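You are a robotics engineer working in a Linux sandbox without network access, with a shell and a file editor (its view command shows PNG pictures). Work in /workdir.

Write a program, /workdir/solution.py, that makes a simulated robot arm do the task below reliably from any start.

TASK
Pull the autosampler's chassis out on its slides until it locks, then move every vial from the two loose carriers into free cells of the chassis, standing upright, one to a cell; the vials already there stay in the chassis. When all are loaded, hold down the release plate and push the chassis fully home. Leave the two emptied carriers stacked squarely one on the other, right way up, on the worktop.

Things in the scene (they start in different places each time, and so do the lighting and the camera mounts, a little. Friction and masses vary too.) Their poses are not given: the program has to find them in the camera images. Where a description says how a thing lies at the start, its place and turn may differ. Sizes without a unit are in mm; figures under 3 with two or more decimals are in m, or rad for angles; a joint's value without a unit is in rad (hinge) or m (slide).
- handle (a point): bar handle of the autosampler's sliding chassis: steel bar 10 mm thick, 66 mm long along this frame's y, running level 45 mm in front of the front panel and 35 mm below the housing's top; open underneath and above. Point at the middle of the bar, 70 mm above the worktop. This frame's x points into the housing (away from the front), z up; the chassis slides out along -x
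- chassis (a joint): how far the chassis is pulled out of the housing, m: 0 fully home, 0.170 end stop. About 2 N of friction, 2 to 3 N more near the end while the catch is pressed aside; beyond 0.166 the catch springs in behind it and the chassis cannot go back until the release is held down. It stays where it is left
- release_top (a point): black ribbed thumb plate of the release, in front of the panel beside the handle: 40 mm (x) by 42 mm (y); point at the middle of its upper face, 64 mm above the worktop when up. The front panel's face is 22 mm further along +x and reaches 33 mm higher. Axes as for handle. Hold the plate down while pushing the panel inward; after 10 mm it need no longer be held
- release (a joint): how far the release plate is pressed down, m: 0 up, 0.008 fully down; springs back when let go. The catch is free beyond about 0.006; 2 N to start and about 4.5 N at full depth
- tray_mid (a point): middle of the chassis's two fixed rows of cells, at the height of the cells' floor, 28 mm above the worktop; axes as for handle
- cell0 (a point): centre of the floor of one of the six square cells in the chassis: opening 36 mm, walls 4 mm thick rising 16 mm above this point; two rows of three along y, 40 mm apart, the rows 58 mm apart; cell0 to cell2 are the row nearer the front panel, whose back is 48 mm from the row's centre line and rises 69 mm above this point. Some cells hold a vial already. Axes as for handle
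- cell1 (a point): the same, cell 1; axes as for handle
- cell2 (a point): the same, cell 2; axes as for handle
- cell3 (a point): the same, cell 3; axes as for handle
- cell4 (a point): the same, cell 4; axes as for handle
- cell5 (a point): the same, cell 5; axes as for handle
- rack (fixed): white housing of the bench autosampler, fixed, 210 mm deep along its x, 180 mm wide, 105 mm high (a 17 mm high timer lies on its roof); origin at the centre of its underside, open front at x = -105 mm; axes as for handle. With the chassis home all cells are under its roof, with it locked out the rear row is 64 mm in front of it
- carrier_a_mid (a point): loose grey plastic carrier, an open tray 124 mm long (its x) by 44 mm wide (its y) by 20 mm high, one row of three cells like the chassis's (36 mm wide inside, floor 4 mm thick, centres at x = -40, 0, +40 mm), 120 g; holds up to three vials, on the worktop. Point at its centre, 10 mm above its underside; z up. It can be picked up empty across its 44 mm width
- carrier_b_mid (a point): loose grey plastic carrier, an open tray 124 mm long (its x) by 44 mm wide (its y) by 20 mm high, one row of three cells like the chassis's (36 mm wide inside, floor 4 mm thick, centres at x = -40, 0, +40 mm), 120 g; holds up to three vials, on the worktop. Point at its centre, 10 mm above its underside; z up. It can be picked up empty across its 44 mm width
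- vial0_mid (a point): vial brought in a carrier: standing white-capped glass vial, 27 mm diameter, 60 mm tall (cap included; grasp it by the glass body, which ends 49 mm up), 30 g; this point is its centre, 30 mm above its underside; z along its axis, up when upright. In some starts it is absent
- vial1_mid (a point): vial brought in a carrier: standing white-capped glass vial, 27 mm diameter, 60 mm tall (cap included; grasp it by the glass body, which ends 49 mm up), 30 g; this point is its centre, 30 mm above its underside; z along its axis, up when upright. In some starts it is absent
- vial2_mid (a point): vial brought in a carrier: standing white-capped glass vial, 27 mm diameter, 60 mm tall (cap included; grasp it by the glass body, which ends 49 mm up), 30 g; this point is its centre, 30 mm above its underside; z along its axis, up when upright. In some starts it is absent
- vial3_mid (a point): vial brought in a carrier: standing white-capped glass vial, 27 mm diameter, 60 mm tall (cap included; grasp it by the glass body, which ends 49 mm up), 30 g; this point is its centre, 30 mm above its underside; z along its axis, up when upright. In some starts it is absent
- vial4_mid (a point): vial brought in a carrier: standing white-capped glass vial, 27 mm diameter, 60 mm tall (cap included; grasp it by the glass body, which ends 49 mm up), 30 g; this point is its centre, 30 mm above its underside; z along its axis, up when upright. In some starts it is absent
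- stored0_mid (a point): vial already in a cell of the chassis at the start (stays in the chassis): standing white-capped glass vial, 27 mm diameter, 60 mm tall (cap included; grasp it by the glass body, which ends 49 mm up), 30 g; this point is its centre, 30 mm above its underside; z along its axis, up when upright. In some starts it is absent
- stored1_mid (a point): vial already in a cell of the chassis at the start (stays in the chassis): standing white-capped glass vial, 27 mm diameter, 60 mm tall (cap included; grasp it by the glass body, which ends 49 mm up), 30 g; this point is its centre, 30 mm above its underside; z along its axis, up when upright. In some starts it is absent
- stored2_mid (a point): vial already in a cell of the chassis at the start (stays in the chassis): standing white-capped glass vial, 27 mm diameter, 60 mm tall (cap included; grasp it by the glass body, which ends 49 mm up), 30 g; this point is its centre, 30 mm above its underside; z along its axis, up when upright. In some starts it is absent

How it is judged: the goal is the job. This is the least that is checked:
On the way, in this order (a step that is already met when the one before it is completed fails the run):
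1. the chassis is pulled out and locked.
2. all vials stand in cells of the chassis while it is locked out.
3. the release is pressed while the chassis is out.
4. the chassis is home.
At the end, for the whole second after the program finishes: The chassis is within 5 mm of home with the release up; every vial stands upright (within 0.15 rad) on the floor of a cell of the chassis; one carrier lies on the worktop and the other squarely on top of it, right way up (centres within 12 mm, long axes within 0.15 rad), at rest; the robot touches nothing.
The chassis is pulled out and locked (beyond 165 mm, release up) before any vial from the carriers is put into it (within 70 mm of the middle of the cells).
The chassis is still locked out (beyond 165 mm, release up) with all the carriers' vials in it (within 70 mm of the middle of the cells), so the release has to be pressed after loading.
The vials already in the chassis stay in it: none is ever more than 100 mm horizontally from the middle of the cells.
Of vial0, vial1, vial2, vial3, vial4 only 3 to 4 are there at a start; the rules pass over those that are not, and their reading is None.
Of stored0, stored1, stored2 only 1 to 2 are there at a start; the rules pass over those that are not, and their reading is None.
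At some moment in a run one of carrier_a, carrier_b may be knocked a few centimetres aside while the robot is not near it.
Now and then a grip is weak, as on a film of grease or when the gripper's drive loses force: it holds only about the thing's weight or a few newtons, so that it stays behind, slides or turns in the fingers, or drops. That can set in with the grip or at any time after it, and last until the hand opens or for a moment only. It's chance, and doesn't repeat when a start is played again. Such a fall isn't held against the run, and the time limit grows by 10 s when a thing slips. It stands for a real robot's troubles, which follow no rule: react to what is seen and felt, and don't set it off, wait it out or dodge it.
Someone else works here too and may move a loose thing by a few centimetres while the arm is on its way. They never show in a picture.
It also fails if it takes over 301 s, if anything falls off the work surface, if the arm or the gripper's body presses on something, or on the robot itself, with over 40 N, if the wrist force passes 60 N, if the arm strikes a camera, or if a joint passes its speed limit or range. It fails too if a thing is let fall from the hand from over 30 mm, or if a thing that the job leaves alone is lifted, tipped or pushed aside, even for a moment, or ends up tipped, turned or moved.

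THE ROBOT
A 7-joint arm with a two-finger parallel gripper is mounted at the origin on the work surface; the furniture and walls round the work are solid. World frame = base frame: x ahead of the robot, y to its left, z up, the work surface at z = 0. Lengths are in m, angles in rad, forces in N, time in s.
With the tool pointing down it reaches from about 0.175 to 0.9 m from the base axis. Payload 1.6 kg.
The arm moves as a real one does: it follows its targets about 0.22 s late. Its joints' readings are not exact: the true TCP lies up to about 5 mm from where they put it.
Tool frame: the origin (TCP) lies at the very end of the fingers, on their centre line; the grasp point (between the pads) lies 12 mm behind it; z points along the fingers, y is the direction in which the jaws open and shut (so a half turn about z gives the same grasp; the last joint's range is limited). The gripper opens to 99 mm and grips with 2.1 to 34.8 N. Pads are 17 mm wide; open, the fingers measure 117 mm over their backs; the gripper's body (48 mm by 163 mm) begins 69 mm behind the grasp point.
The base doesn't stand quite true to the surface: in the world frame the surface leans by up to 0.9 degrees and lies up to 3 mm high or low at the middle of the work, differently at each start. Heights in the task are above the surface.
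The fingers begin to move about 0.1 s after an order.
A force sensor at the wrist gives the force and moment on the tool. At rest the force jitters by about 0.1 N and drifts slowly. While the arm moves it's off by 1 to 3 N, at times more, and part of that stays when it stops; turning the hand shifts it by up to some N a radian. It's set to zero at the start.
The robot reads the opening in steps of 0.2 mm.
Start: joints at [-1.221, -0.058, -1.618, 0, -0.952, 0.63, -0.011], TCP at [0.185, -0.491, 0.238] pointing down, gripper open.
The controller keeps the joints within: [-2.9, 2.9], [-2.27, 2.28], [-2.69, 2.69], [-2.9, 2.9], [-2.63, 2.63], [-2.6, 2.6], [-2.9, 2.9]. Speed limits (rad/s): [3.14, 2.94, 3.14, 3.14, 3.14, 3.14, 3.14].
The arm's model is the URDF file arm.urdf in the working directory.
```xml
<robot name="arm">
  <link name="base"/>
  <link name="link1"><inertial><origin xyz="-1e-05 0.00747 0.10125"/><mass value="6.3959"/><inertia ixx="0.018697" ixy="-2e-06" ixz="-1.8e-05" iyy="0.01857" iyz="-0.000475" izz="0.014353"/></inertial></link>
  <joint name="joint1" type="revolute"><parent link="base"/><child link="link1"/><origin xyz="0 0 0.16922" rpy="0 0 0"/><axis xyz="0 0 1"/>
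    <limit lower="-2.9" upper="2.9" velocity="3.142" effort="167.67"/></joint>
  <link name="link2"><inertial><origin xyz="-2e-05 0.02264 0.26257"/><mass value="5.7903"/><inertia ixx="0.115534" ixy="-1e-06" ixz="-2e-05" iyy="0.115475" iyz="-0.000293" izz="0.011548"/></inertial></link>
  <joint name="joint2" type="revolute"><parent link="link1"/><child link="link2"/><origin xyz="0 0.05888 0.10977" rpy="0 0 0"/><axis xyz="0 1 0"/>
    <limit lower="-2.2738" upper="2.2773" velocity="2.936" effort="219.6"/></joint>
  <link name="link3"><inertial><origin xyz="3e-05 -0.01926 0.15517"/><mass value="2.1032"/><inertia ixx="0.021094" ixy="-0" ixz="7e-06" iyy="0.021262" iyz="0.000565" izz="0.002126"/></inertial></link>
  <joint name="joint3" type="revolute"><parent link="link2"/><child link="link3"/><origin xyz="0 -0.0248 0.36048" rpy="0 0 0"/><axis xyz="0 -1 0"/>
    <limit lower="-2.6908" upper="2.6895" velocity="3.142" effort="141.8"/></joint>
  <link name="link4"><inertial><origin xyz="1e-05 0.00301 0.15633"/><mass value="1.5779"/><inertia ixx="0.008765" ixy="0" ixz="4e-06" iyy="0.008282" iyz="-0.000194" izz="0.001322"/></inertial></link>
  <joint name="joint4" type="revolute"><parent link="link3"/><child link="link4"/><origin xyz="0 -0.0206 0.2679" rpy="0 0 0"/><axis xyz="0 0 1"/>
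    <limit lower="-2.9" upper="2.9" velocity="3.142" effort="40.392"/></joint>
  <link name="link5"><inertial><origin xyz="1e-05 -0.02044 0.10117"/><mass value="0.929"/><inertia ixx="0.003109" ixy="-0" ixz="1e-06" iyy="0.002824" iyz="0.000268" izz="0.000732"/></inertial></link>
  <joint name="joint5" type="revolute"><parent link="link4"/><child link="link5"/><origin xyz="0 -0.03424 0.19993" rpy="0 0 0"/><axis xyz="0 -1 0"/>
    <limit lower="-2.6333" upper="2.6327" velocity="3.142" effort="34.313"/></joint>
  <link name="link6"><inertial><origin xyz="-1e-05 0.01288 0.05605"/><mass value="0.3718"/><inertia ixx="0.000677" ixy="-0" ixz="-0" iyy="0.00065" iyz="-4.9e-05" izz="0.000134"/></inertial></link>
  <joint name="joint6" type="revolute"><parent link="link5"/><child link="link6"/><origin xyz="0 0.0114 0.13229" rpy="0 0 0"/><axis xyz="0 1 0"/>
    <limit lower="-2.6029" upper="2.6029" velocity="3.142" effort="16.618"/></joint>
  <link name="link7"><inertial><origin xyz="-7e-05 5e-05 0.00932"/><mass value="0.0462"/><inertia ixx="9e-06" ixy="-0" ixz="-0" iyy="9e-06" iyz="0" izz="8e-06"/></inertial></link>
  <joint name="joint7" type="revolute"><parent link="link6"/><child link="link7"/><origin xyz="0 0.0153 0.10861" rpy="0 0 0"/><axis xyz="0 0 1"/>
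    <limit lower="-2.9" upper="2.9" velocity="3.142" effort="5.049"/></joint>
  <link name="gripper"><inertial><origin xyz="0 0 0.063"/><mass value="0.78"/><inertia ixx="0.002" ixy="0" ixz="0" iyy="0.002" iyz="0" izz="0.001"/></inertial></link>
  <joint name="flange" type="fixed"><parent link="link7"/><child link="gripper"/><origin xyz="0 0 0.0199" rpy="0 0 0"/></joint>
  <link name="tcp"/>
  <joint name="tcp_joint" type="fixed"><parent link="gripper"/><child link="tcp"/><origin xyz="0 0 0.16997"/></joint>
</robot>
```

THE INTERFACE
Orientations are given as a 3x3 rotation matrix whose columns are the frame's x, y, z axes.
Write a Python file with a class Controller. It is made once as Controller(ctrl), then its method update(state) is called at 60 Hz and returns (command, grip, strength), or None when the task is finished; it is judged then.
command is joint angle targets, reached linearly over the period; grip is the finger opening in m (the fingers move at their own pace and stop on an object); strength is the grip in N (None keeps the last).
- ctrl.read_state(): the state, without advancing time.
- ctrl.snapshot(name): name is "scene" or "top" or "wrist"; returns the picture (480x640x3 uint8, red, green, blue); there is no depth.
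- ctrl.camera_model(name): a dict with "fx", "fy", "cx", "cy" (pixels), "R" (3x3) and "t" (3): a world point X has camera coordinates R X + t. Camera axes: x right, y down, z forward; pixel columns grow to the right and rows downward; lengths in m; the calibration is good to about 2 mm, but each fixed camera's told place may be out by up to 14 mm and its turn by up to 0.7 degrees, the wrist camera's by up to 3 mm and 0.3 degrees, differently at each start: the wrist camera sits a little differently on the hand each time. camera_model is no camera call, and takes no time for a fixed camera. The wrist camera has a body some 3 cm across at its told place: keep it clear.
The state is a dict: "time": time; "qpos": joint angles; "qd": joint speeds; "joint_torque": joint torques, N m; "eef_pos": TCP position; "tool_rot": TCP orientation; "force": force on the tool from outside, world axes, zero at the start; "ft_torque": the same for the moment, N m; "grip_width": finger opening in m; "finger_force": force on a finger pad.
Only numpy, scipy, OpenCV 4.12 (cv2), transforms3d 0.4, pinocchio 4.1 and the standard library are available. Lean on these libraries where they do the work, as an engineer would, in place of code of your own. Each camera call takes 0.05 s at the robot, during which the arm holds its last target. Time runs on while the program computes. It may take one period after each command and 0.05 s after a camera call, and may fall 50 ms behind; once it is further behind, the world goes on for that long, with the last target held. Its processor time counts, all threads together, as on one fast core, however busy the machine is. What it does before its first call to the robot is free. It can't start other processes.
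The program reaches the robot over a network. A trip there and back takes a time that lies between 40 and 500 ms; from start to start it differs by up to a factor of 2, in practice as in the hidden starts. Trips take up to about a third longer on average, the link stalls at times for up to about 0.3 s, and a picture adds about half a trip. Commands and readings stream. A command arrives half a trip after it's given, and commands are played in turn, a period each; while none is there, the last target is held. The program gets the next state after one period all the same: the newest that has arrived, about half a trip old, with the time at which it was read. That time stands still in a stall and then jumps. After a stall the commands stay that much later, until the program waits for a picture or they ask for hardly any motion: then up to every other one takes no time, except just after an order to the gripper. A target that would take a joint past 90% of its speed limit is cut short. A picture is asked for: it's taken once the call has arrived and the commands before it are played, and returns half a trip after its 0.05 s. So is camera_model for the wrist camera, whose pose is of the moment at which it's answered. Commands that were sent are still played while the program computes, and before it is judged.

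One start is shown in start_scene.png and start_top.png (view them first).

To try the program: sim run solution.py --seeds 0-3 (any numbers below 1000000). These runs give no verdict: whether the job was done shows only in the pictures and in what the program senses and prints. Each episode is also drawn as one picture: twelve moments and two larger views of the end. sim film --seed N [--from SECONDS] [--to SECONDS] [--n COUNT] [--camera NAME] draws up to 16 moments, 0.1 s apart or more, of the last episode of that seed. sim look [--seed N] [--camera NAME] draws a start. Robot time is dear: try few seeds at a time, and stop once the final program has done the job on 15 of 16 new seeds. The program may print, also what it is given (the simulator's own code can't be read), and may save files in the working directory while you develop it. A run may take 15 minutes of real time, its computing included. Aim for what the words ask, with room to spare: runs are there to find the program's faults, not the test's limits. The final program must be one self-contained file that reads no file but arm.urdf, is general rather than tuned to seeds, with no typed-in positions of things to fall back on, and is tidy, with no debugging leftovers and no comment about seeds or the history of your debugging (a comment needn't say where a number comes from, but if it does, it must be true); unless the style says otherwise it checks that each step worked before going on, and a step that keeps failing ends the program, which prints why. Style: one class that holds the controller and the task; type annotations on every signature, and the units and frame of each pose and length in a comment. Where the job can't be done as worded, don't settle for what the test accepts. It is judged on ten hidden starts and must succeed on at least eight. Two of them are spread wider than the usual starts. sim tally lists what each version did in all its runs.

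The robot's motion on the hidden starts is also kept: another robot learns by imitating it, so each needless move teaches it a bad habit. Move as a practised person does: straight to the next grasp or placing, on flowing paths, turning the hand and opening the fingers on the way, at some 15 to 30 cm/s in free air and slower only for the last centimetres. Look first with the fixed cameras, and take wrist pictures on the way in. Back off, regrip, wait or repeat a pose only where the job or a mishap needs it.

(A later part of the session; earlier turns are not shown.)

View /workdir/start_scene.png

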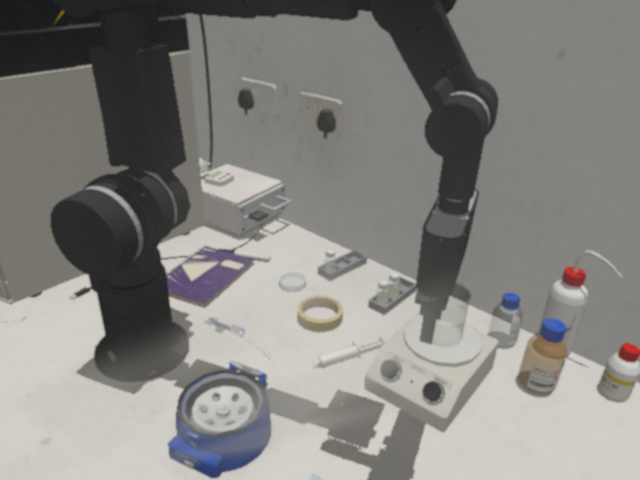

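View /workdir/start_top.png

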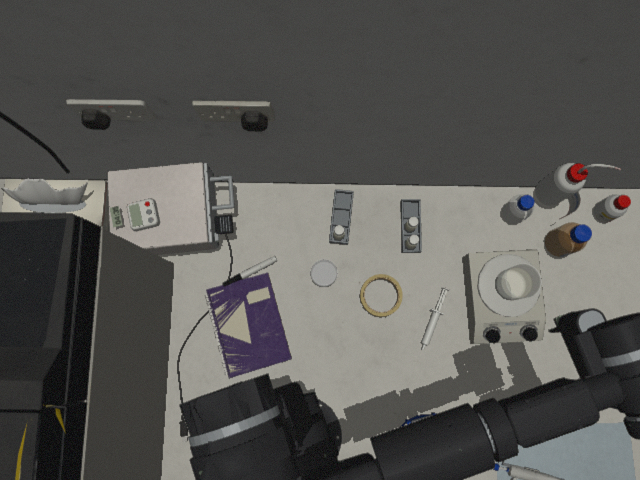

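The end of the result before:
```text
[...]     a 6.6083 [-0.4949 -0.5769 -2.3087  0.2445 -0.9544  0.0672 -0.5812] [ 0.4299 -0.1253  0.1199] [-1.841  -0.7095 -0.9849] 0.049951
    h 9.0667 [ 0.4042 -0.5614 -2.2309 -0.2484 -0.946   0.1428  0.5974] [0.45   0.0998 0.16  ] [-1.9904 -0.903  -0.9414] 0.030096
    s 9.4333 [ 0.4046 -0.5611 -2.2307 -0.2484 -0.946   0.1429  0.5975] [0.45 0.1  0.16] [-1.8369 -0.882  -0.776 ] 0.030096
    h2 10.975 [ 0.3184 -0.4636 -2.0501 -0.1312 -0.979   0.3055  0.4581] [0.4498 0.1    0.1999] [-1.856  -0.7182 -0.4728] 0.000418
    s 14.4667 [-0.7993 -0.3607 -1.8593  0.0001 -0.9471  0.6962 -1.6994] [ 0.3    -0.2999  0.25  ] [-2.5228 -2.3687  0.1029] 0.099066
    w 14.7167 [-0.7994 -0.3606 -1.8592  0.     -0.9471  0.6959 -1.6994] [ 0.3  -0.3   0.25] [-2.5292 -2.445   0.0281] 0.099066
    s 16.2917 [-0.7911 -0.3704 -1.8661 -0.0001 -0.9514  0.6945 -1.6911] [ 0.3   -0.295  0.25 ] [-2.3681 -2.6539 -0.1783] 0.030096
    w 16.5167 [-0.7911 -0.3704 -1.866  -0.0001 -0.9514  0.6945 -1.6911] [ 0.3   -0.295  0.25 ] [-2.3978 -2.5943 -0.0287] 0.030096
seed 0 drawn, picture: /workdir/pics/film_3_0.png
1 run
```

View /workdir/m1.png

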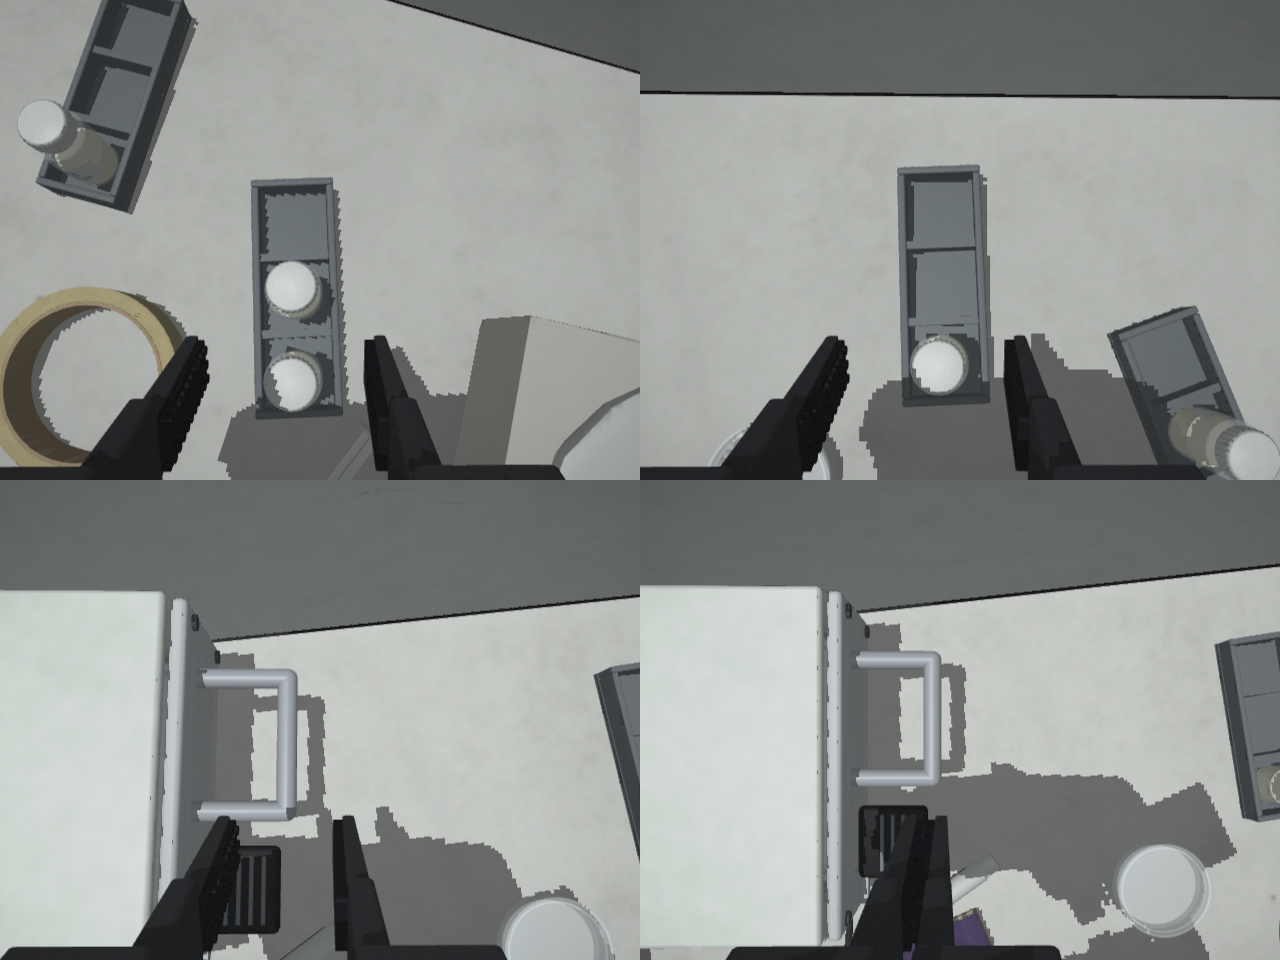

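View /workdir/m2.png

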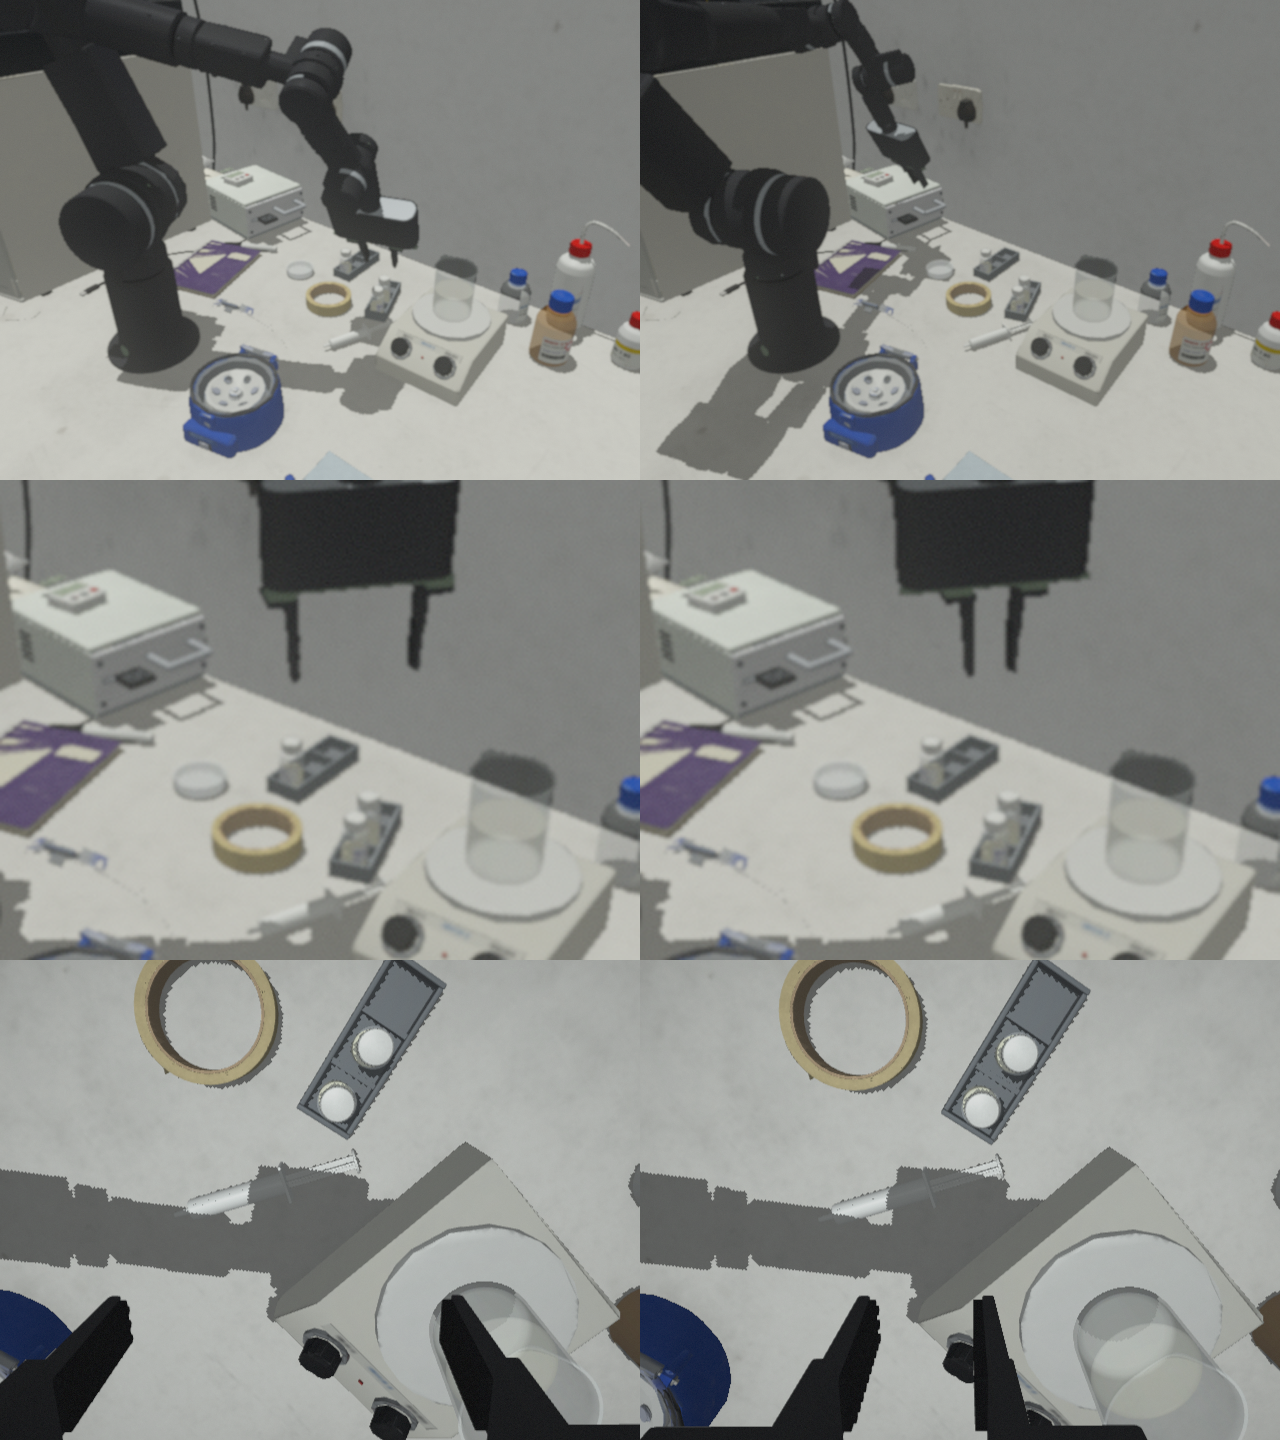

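```bash
cd /workdir; cat > dev/a1.py <<'E'
import pickle,cv2,numpy as np
np.set_printoptions(precision=4,suppress=True,linewidth=150)
l,p=pickle.load(open('data/e1.pkl','rb'))
i0=len(l)-76
for st,q,x,g in l[i0:i0+60:2]: print(round(st['time'],3),round(x[1],4),st['eef_pos'],st['grip_width'],st['force'])
for st,q,x,g in l[120:215:4]: print(round(st['time'],3),x[:3],st['eef_pos'],st['force'])
c=lambda i,a,b:cv2.resize(p[i][1][b:b+160,a:a+320,::-1],None,fx=4,fy=4,interpolation=cv2.INTER_CUBIC)
g=lambda im:(255*(im/255.)**0.5).astype('uint8')
cv2.imwrite('m1.png',np.vstack([g(c(4,130,320)),c(2,150,240)]))
E
python dev/a1.py
```

View /workdir/m1.png

```text
14.142 -0.3 [ 0.3001 -0.2995  0.2501] 0.099066 [-2.503  -2.1158 -0.1608]
14.183 -0.3 [ 0.3001 -0.2996  0.2501] 0.099066 [-2.5262 -2.2027  0.0973]
14.217 -0.295 [ 0.3001 -0.2997  0.2501] 0.099066 [-2.545  -2.3088  0.0488]
14.883 -0.295 [ 0.3  -0.3   0.25] 0.099066 [-2.6375 -2.3981 -0.1027]
14.917 -0.295 [ 0.3  -0.3   0.25] 0.099066 [-2.4729 -2.4537 -0.0836]
14.933 -0.295 [ 0.3  -0.3   0.25] 0.099066 [-2.5323 -2.388  -0.0755]
14.983 -0.295 [ 0.3  -0.3   0.25] 0.099066 [-2.6123 -2.3266 -0.071 ]
15.017 -0.295 [ 0.3  -0.3   0.25] 0.099066 [-2.7117 -2.413  -0.0709]
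15.05 -0.295 [ 0.3  -0.3   0.25] 0.099066 [-2.6918 -2.7268  0.1348]
15.083 -0.295 [ 0.3002 -0.2998  0.2501] 0.09802100000000001 [-2.757  -2.3769  0.0809]
15.108 -0.295 [ 0.3002 -0.2995  0.2502] 0.09467700000000001 [-2.6038 -2.3913  0.2533]
15.142 -0.295 [ 0.3002 -0.2988  0.2502] 0.088198 [-3.109  -2.3747 -0.0277]
15.183 -0.295 [ 0.3001 -0.2979  0.2502] 0.078375 [-2.5958 -2.209   0.0011]
15.208 -0.295 [ 0.3    -0.2974  0.2502] 0.071896 [-2.6545 -2.6944  0.2058]
15.233 -0.295 [ 0.3    -0.2969  0.2503] 0.065417 [-2.2627 -2.5853 -0.1057]
15.283 -0.295 [ 0.3    -0.2963  0.2503] 0.052250000000000005 [-2.322  -2.5093 -0.0159]
15.3 -0.295 [ 0.3    -0.2962  0.2503] 0.047861 [-2.4121 -2.7144 -0.1024]
15.35 -0.295 [ 0.3    -0.2958  0.2503] 0.036575 [-2.3045 -2.8662 -0.1049]
15.375 -0.295 [ 0.3    -0.2957  0.2503] 0.033858 [-2.2683 -2.846  -0.0321]
15.417 -0.295 [ 0.3    -0.2956  0.2503] 0.031559000000000004 [-2.6609 -2.8542  0.0363]
15.442 -0.295 [ 0.3    -0.2955  0.2502] 0.030932 [-2.4223 -2.7651 -0.0518]
15.483 -0.295 [ 0.3    -0.2954  0.2502] 0.030305000000000002 [-2.6651 -2.6906  0.0332]
15.508 -0.295 [ 0.3    -0.2953  0.2501] 0.030305000000000002 [-2.5282 -2.8341 -0.165 ]
15.542 -0.295 [ 0.3    -0.2953  0.2501] 0.030096 [-2.5415 -2.8688 -0.109 ]
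15.583 -0.295 [ 0.3    -0.2952  0.25  ] 0.030096 [-2.4056 -2.9282 -0.16  ]
15.608 -0.295 [ 0.3    -0.2952  0.25  ] 0.030096 [-2.4352 -2.8881 -0.189 ]
15.642 -0.295 [ 0.3    -0.2952  0.25  ] 0.030096 [-2.2478 -2.8973 -0.1791]
15.683 -0.295 [ 0.3    -0.2951  0.25  ] 0.030096 [-2.0851 -2.7569 -0.1738]
15.717 -0.295 [ 0.3    -0.2951  0.25  ] 0.030096 [-2.1875 -2.7117 -0.1034]
15.733 -0.295 [ 0.3    -0.2951  0.25  ] 0.030096 [-2.2019 -2.6919 -0.1273]
2.567 [ 0.36 -0.25  0.2 ] [ 0.3491 -0.2641  0.2024] [-1.849  -1.2448 -0.4419]
2.633 [ 0.36   -0.2501  0.1996] [ 0.3527 -0.2591  0.2016] [-1.983  -1.2878 -0.943 ]
2.7 [ 0.36   -0.2505  0.1979] [ 0.3553 -0.2555  0.201 ] [-2.2633 -0.7092 -1.5927]
2.758 [ 0.36   -0.2514  0.1943] [ 0.3569 -0.2534  0.2007] [-1.5975 -0.525  -1.4995]
2.833 [ 0.36   -0.2528  0.1887] [ 0.3583 -0.2518  0.2005] [-2.0449 -1.0293 -0.7836]
2.892 [ 0.36   -0.2547  0.1812] [ 0.359  -0.2512  0.2004] [-2.1505 -1.7408 -0.651 ]
2.967 [ 0.36   -0.2569  0.1723] [ 0.3595 -0.2509  0.1999] [-1.9394 -1.0837 -0.3381]
3.033 [ 0.36   -0.2594  0.1625] [ 0.3599 -0.251   0.1986] [-1.7733 -1.5728 -0.2832]
3.1 [ 0.36   -0.2619  0.1525] [ 0.3601 -0.2512  0.196 ] [-1.5745 -0.5185 -0.3559]
3.158 [ 0.36   -0.2642  0.1431] [ 0.3603 -0.2521  0.1924] [-2.4061 -1.4095 -0.9894]
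3.233 [ 0.36   -0.2663  0.1349] [ 0.3604 -0.2537  0.1857] [-1.7366 -1.6792 -0.7208]
3.3 [ 0.36   -0.2679  0.1283] [ 0.3604 -0.2556  0.1781] [-2.1281 -1.599  -0.9491]
3.367 [ 0.36   -0.2691  0.1237] [ 0.3603 -0.2576  0.1693] [-2.3822 -2.2673 -0.8176]
3.433 [ 0.36   -0.2697  0.1211] [ 0.3601 -0.2598  0.16  ] [-2.4387 -1.184  -0.095 ]
3.492 [ 0.36   -0.27    0.1201] [ 0.36   -0.2617  0.1519] [-2.1824 -0.5589 -1.3882]
3.55 [ 0.36 -0.27  0.12] [ 0.3599 -0.2634  0.1443] [-1.9136 -1.9068 -1.8132]
3.625 [ 0.36 -0.27  0.12] [ 0.3598 -0.2654  0.1358] [-2.6151 -1.8456 -2.1896]
3.692 [ 0.36 -0.27  0.12] [ 0.3598 -0.2668  0.1298] [-2.3481 -1.6607 -1.0704]
3.767 [ 0.36 -0.27  0.12] [ 0.3598 -0.2682  0.1253] [-2.1533 -1.4735 -0.9551]
3.825 [ 0.36 -0.27  0.12] [ 0.36   -0.2693  0.1232] [-1.6826 -1.7228 -0.8185]
3.9 [ 0.36 -0.27  0.12] [ 0.36   -0.2697  0.1218] [-2.1377 -1.5936 -1.2047]
3.95 [ 0.36 -0.27  0.12] [ 0.3601 -0.2698  0.1213] [-2.34   -1.1125 -0.9383]
4.025 [ 0.36 -0.27  0.12] [ 0.3601 -0.27    0.1209] [-2.4297 -0.9849 -0.7188]
4.1 [ 0.36 -0.27  0.12] [ 0.3601 -0.2701  0.1208] [-2.3541 -1.1845 -0.7142]
```

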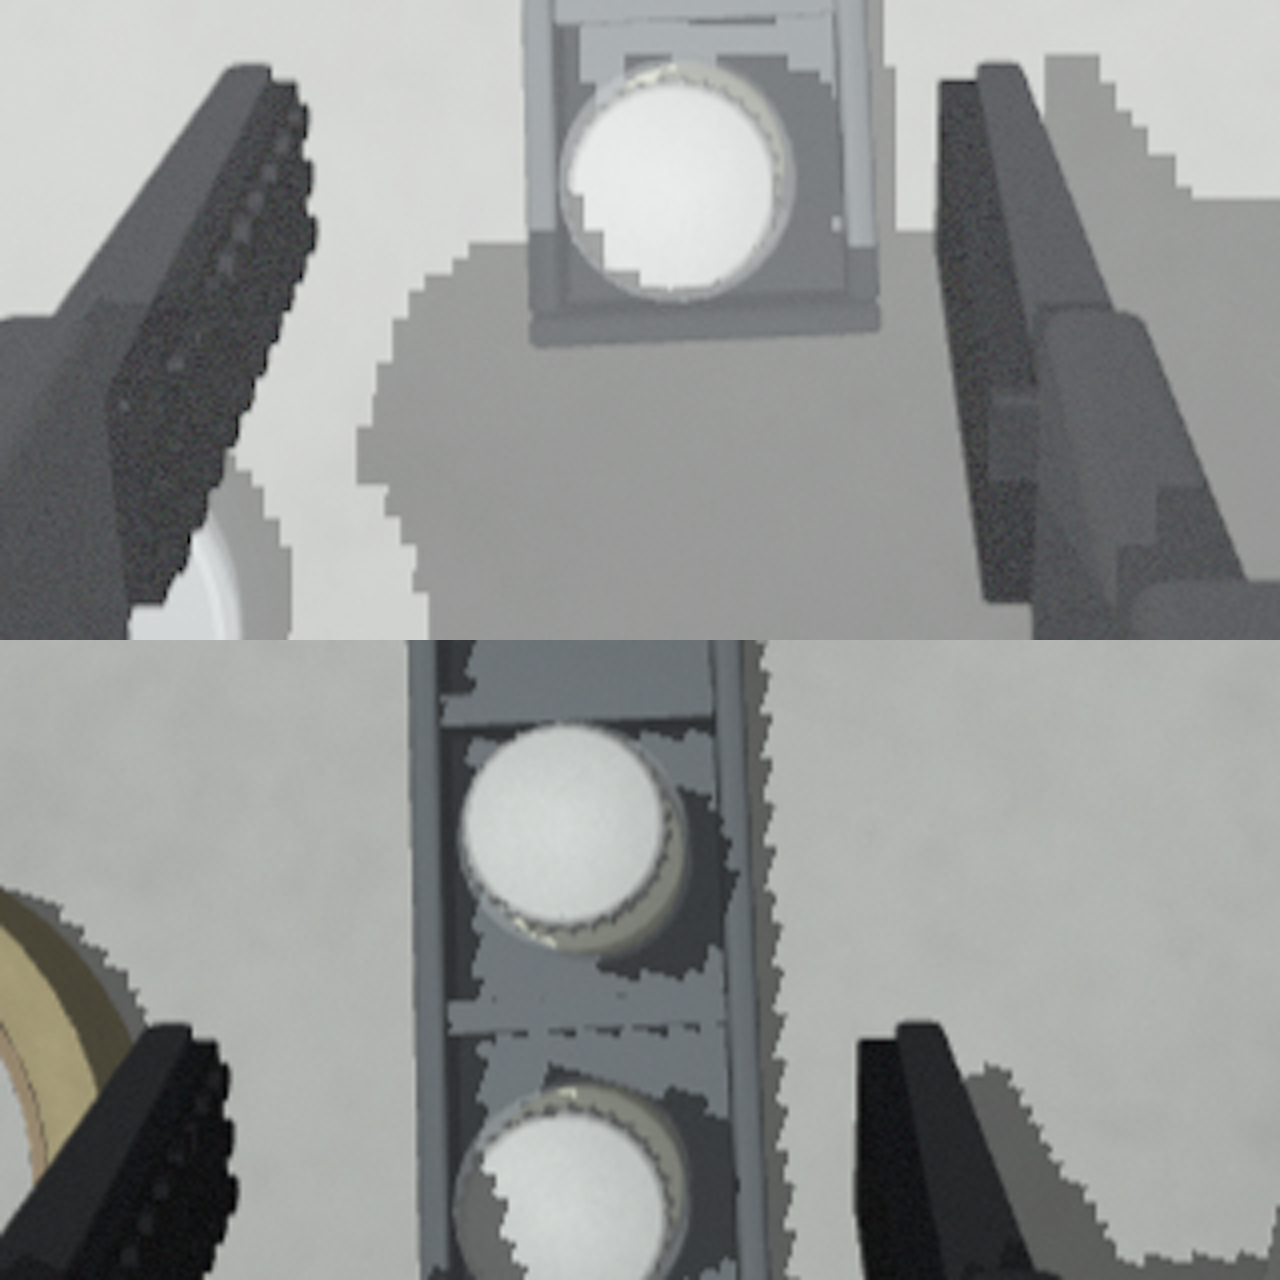

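```bash
cd /workdir; cat > dev/u.py <<'E'
import pickle,cv2,numpy as np
np.set_printoptions(precision=4,suppress=True,linewidth=150)
def ray(m,u,v):
    return -m['R'].T@m['t'], m['R'].T@np.array([(u-m['cx'])/m['fx'],(v-m['cy'])/m['fy'],1])
def bp(m,u,v,z):
    C,d=ray(m,u,v); return C+d*(z-C[2])/d[2]
def tri(*obs):
    A=np.zeros((3,3));b=np.zeros(3)
    for m,u,v in obs:
        C,d=ray(m,u,v); d/=np.linalg.norm(d); P=np.eye(3)-np.outer(d,d); A+=P;b+=P@C
    return np.linalg.solve(A,b)
def ortho(im,m,o,yaw,z,xr,yr,s=4):
    xs=np.arange(xr[0],xr[1],1/s)/1000; ys=np.arange(yr[1],yr[0],-1/s)/1000
    X,Y=np.meshgrid(xs,ys); c,sn=np.cos(yaw),np.sin(yaw)
    P=np.stack([o[0]+c*X-sn*Y,o[1]+sn*X+c*Y,0*X+z],-1)@m['R'].T+m['t']
    out=cv2.remap(im,(P[...,0]/P[...,2]*m['fx']+m['cx']).astype('f'),(P[...,1]/P[...,2]*m['fy']+m['cy']).astype('f'),cv2.INTER_CUBIC)[...,::-1].copy()
    for x in range(xr[0],xr[1],10):
        for y in range(yr[0],yr[1],10): cv2.circle(out,((x-xr[0])*s,(yr[1]-y)*s),1,(0,0,255),-1)
        if x%20==0: cv2.putText(out,str(x),((x-xr[0])*s,12),0,0.4,(255,0,0))
    for y in range(yr[0],yr[1],20): cv2.putText(out,str(y),(0,(yr[1]-y)*s),0,0.4,(255,0,0))
    return out
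E
cat > dev/a2.py <<'E'
from u import *
l,p=pickle.load(open('data/e1.pkl','rb'))
P={x[0]:x for x in p}; a,b=P['h'][2],P['h2'][2]
A=tri((a,288,198),(b,292,179)); B=tri((a,286,331),(b,291,298)); print(A,B,np.linalg.norm(A-B))
print('roof',tri((a,165,112),(b,184,107)),'panel',tri((a,179,119),(b,194,112)),'plate',tri((a,280,366),(b,287,326)))
for z in (0.07,): 
  A=bp(a,288,198,z);B=bp(a,286,331,z);print(A,B,np.linalg.norm(A-B))
o=(A+B)/2; d=B-A; yaw=np.arctan2(d[1],d[0])-np.pi/2; print(o,yaw)
cv2.imwrite('m1.png',np.vstack([np.hstack([ortho(P[k][1],P[k][2],o,yaw,z,(-20,80),(-80,120)) for z in (0.064,0.07,0.097,0.105)]) for k in('h','h2')]))
E
python dev/a2.py; rm pics/look*; for s in $(seq 100 129); do sim look --seed $s --camera wrist >/dev/null; done; ls pics
```

View /workdir/m1.png

```text
[0.5247 0.0966 0.0716] [0.4575 0.1047 0.0759] 0.06786942401914492
roof [0.561  0.145  0.1087] panel [0.5603 0.1414 0.1013] plate [0.4407 0.1101 0.0652]
[0.5251 0.0966 0.07  ] [0.4575 0.105  0.07  ] 0.06811356254455608
[0.4913 0.1008 0.07  ] 1.4479597485789748
film_2_0.png
film_2_1.png
film_3_0.png
look_15.png
look_16.png
look_17.png
look_18.png
look_19.png
look_20.png
look_21.png
look_22.png
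look_23.png
look_24.png
look_25.png
look_26.png
look_27.png
look_28.png
look_29.png
look_30.png
look_31.png
look_32.png
look_33.png
look_34.png
look_35.png
look_36.png
look_37.png
look_38.png
look_39.png
look_40.png
look_41.png
look_42.png
look_43.png
look_44.png
```

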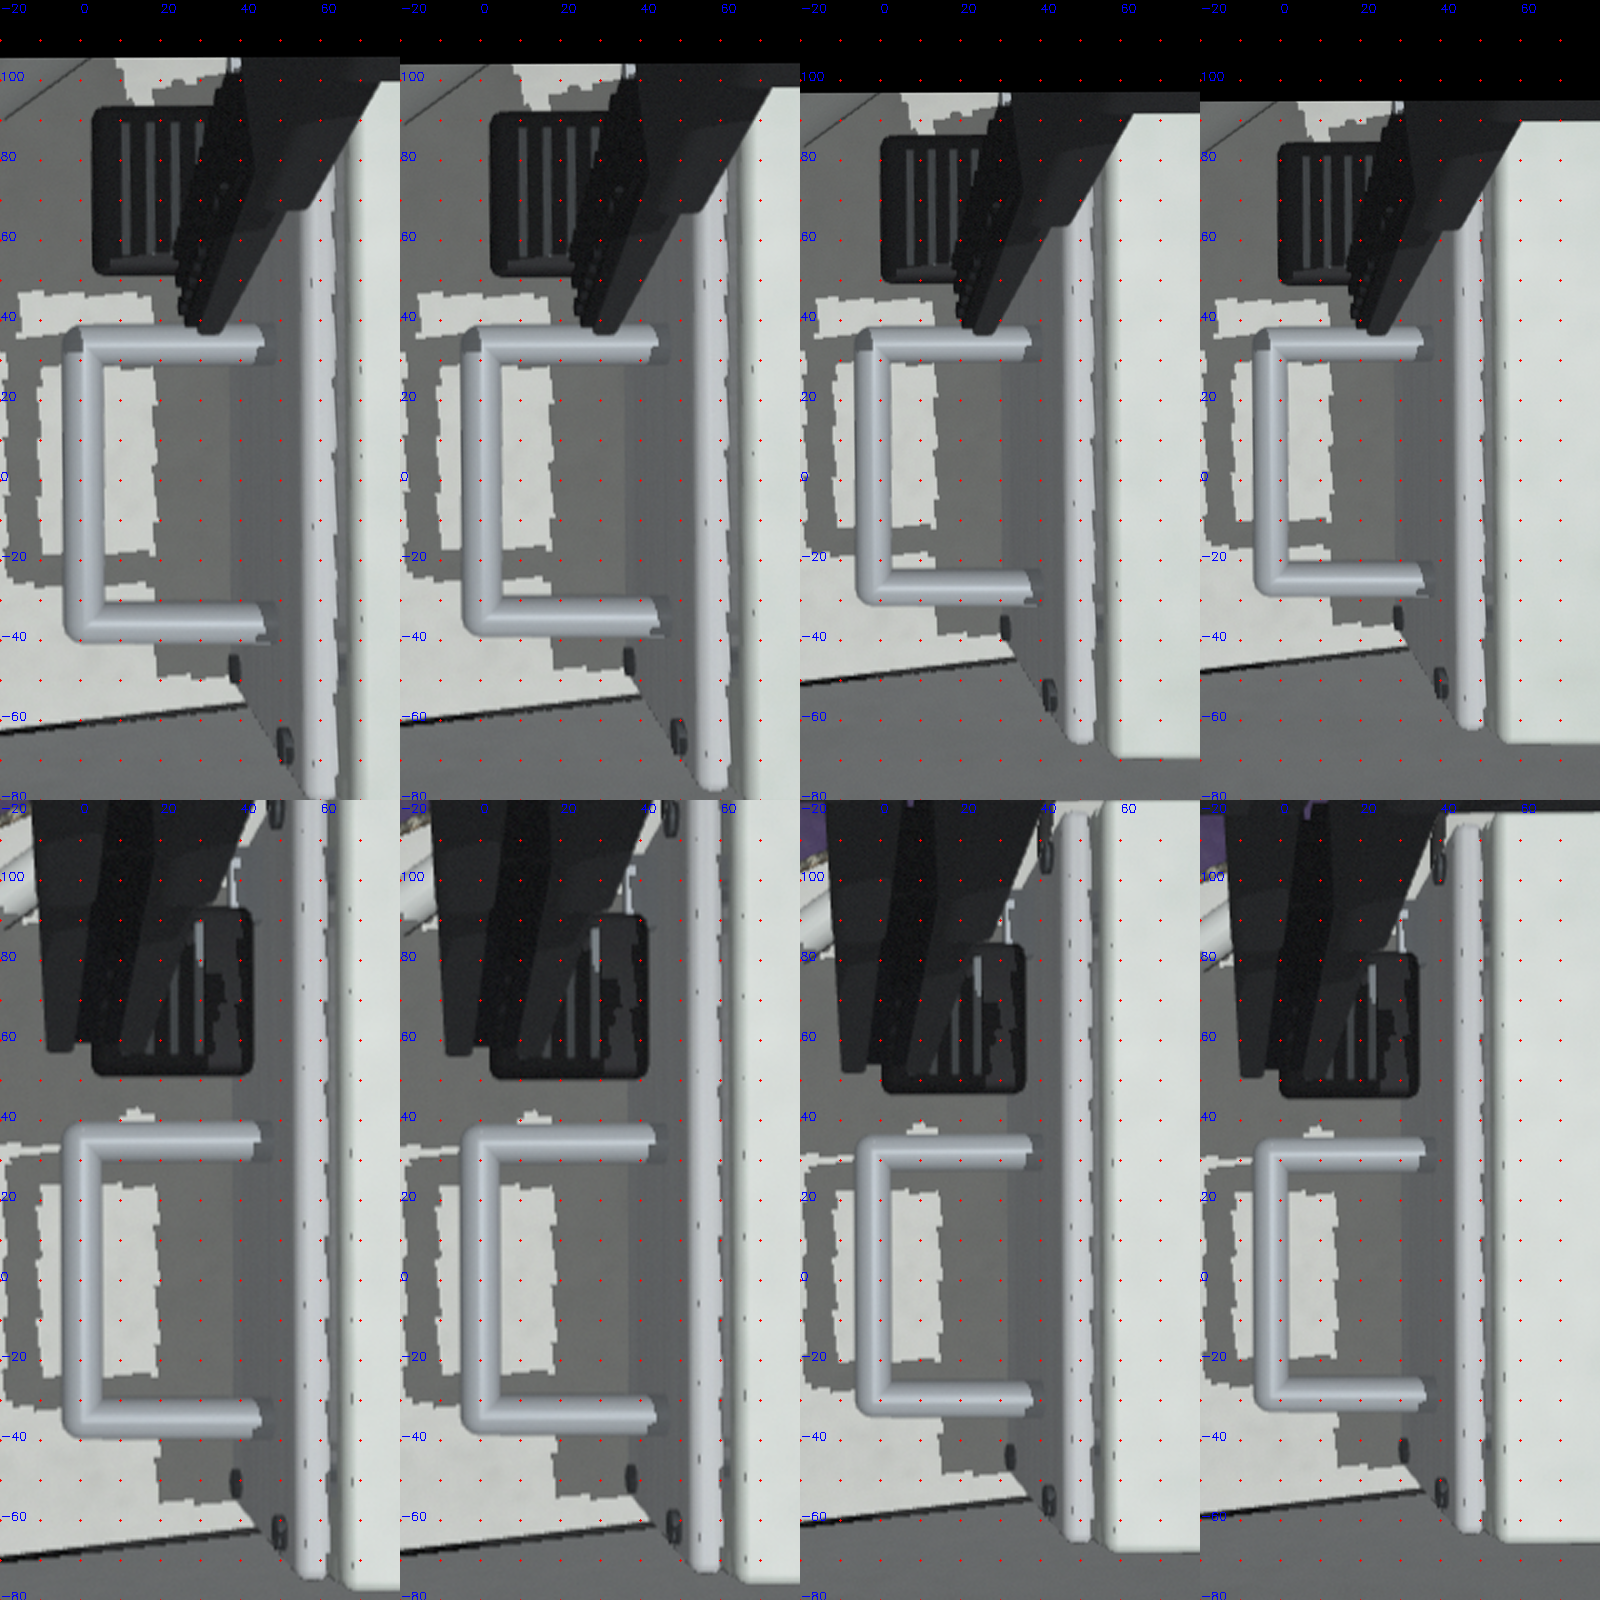

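```bash
cd /workdir; cat dev/base.py - > dev/e2.py <<'E'
class Controller(Base):
    NAME='e2'
    def run(s):
        L=0.45; y=-0.123
        H=np.array([0.4910,0.1007,0.074]); Rr=Rot.from_euler('z',y+np.pi/2).as_matrix()
        z=hand(y,L)[:,2]
        def P(x,yy,zz,l=L): return np.r_[H+Rr@[x,yy,zz],y,l]
        yield from s.go([0.40,-0.1,0.22,0.3,L],2)
        s.g=0.04
        yield from s.go(P(0,0.06,0.09),1.5); yield from s.wait(.6); s.pic('h0')
        yield from s.go(P(0,-0.005,-0.012),1.2); yield from s.wait(.4); s.g=0; s.F=20; yield from s.wait(.6); s.pic('g')
        yield from s.go(P(-0.155,-0.005,-0.012),1.8); yield from s.wait(.3)
        f0=s.st['force']; s.i0=len(s.log)
        for k in range(200):
            s.ik(P(-0.155-k*0.00012,-0.005,-0.012)); yield
            if (s.st['force']-f0)@Rr[:,0]>12: break
        yield from s.wait(.6); s.pic('p')
        s.g=0.035; yield from s.wait(.4)
        yield from s.go(P(-0.17,0.03,0.06),1)
        s.g=0.05
        yield from s.go(P(-0.04,0.07,0.09),1); yield from s.wait(.6); s.pic('c1'); s.pic('t','top')
        yield from s.go(P(-0.07,0.09,0.13),1); yield from s.wait(.6); s.pic('c2')
        yield from s.go(P(-0.07,0.04,0.05),1); yield from s.wait(.6); s.pic('c3')
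        s.g=0
        yield from s.go(P(-0.152,0.07,0.05,0.2),1)
        yield from s.go(P(-0.152,0.07,0.0,0.2),1); yield from s.wait(.4);f0=s.st['force']
        for k in range(200):
            s.ik(P(-0.152,0.07,-k*0.00012,0.2)); yield
            if (s.st['force']-f0)[2]>8: break
        zz=-k*0.00012+0.001; print('zz',zz)
        yield from s.go(P(-0.152,0.07,zz,0.2),.2);yield from s.wait(.5); s.pic('r'); s.pic('rs','scene')
        f0=s.st['force']
        for k in range(900):
            s.ik(P(-0.152+k*0.0003,0.07,zz,0.2)); yield
            if (s.st['force']-f0)@Rr[:,0]<-15: break
        x=s.x.copy(); x[:3]-=Rr[:,0]*0.01; yield from s.go(x,.4);x[2]+=0.1; yield from s.go(x,1);yield from s.wait(.4); s.pic('e')
E
sim run dev/e2.py --seeds 0; cat > dev/a3.py <<'E'
from u import *
from scipy.spatial.transform import Rotation as Rot
l,p=pickle.load(open('data/e2.pkl','rb'))
H=np.array([0.4910,0.1007,0.074]); Rr=Rot.from_euler('z',-0.123+np.pi/2).as_matrix()
np.set_printoptions(precision=1)
for i,(st,q,x,g) in enumerate(l):
    if i>300 and i%12==0: print(round(st['time'],2),(x[:3]-H)@Rr*1000,(st['eef_pos']-H)@Rr*1000,st['force']@Rr,round(st['grip_width'],4),round(st['finger_force'],1))
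P={x[0]:x[1][...,::-1] for x in p}
cv2.imwrite('m1.png',np.vstack([np.hstack([P[a],P[b]]) for a,b in (('h0','p'),('c1','c2'),('c3','r'))]))
ims=[cv2.imread(f'pics/look_{i}.png') for i in range(15,45)]
out=[]
for im in ims:
    d=im.max(2)<60; r=[]
    for a,b in((95,140),(435,480)):
        v=320+np.argmax(d[320:360,a:b].sum(1)>=4); u=a+np.nonzero(d[v+2,a:b])[0]; r+=[u.mean(),v]
    out.append(r)
out=np.array(out);print(out.T,out.mean(0),out.std(0))
E
python dev/a3.py
```

View /workdir/m1.png

```text
seed 0: stopped at 1.37 s: the arm or the gripper's body pressed on something with over 40 N (arm upper on chromatograph_c3) (1.37 s)
  peaks (forces smoothed over 0.04 s; joint_speed as a share of its limit): {'wrist_N': 2.93, 'joint_speed': 0.28}
seed 0 drawn, picture: /workdir/pics/film_4_0.png
1 run
Traceback (most recent call last):
  File "/workdir/dev/a3.py", line 3, in <module>
    l,p=pickle.load(open('data/e2.pkl','rb'))
                    ~~~~^^^^^^^^^^^^^^^^^^^^
FileNotFoundError: [Errno 2] No such file or directory: 'data/e2.pkl'
```

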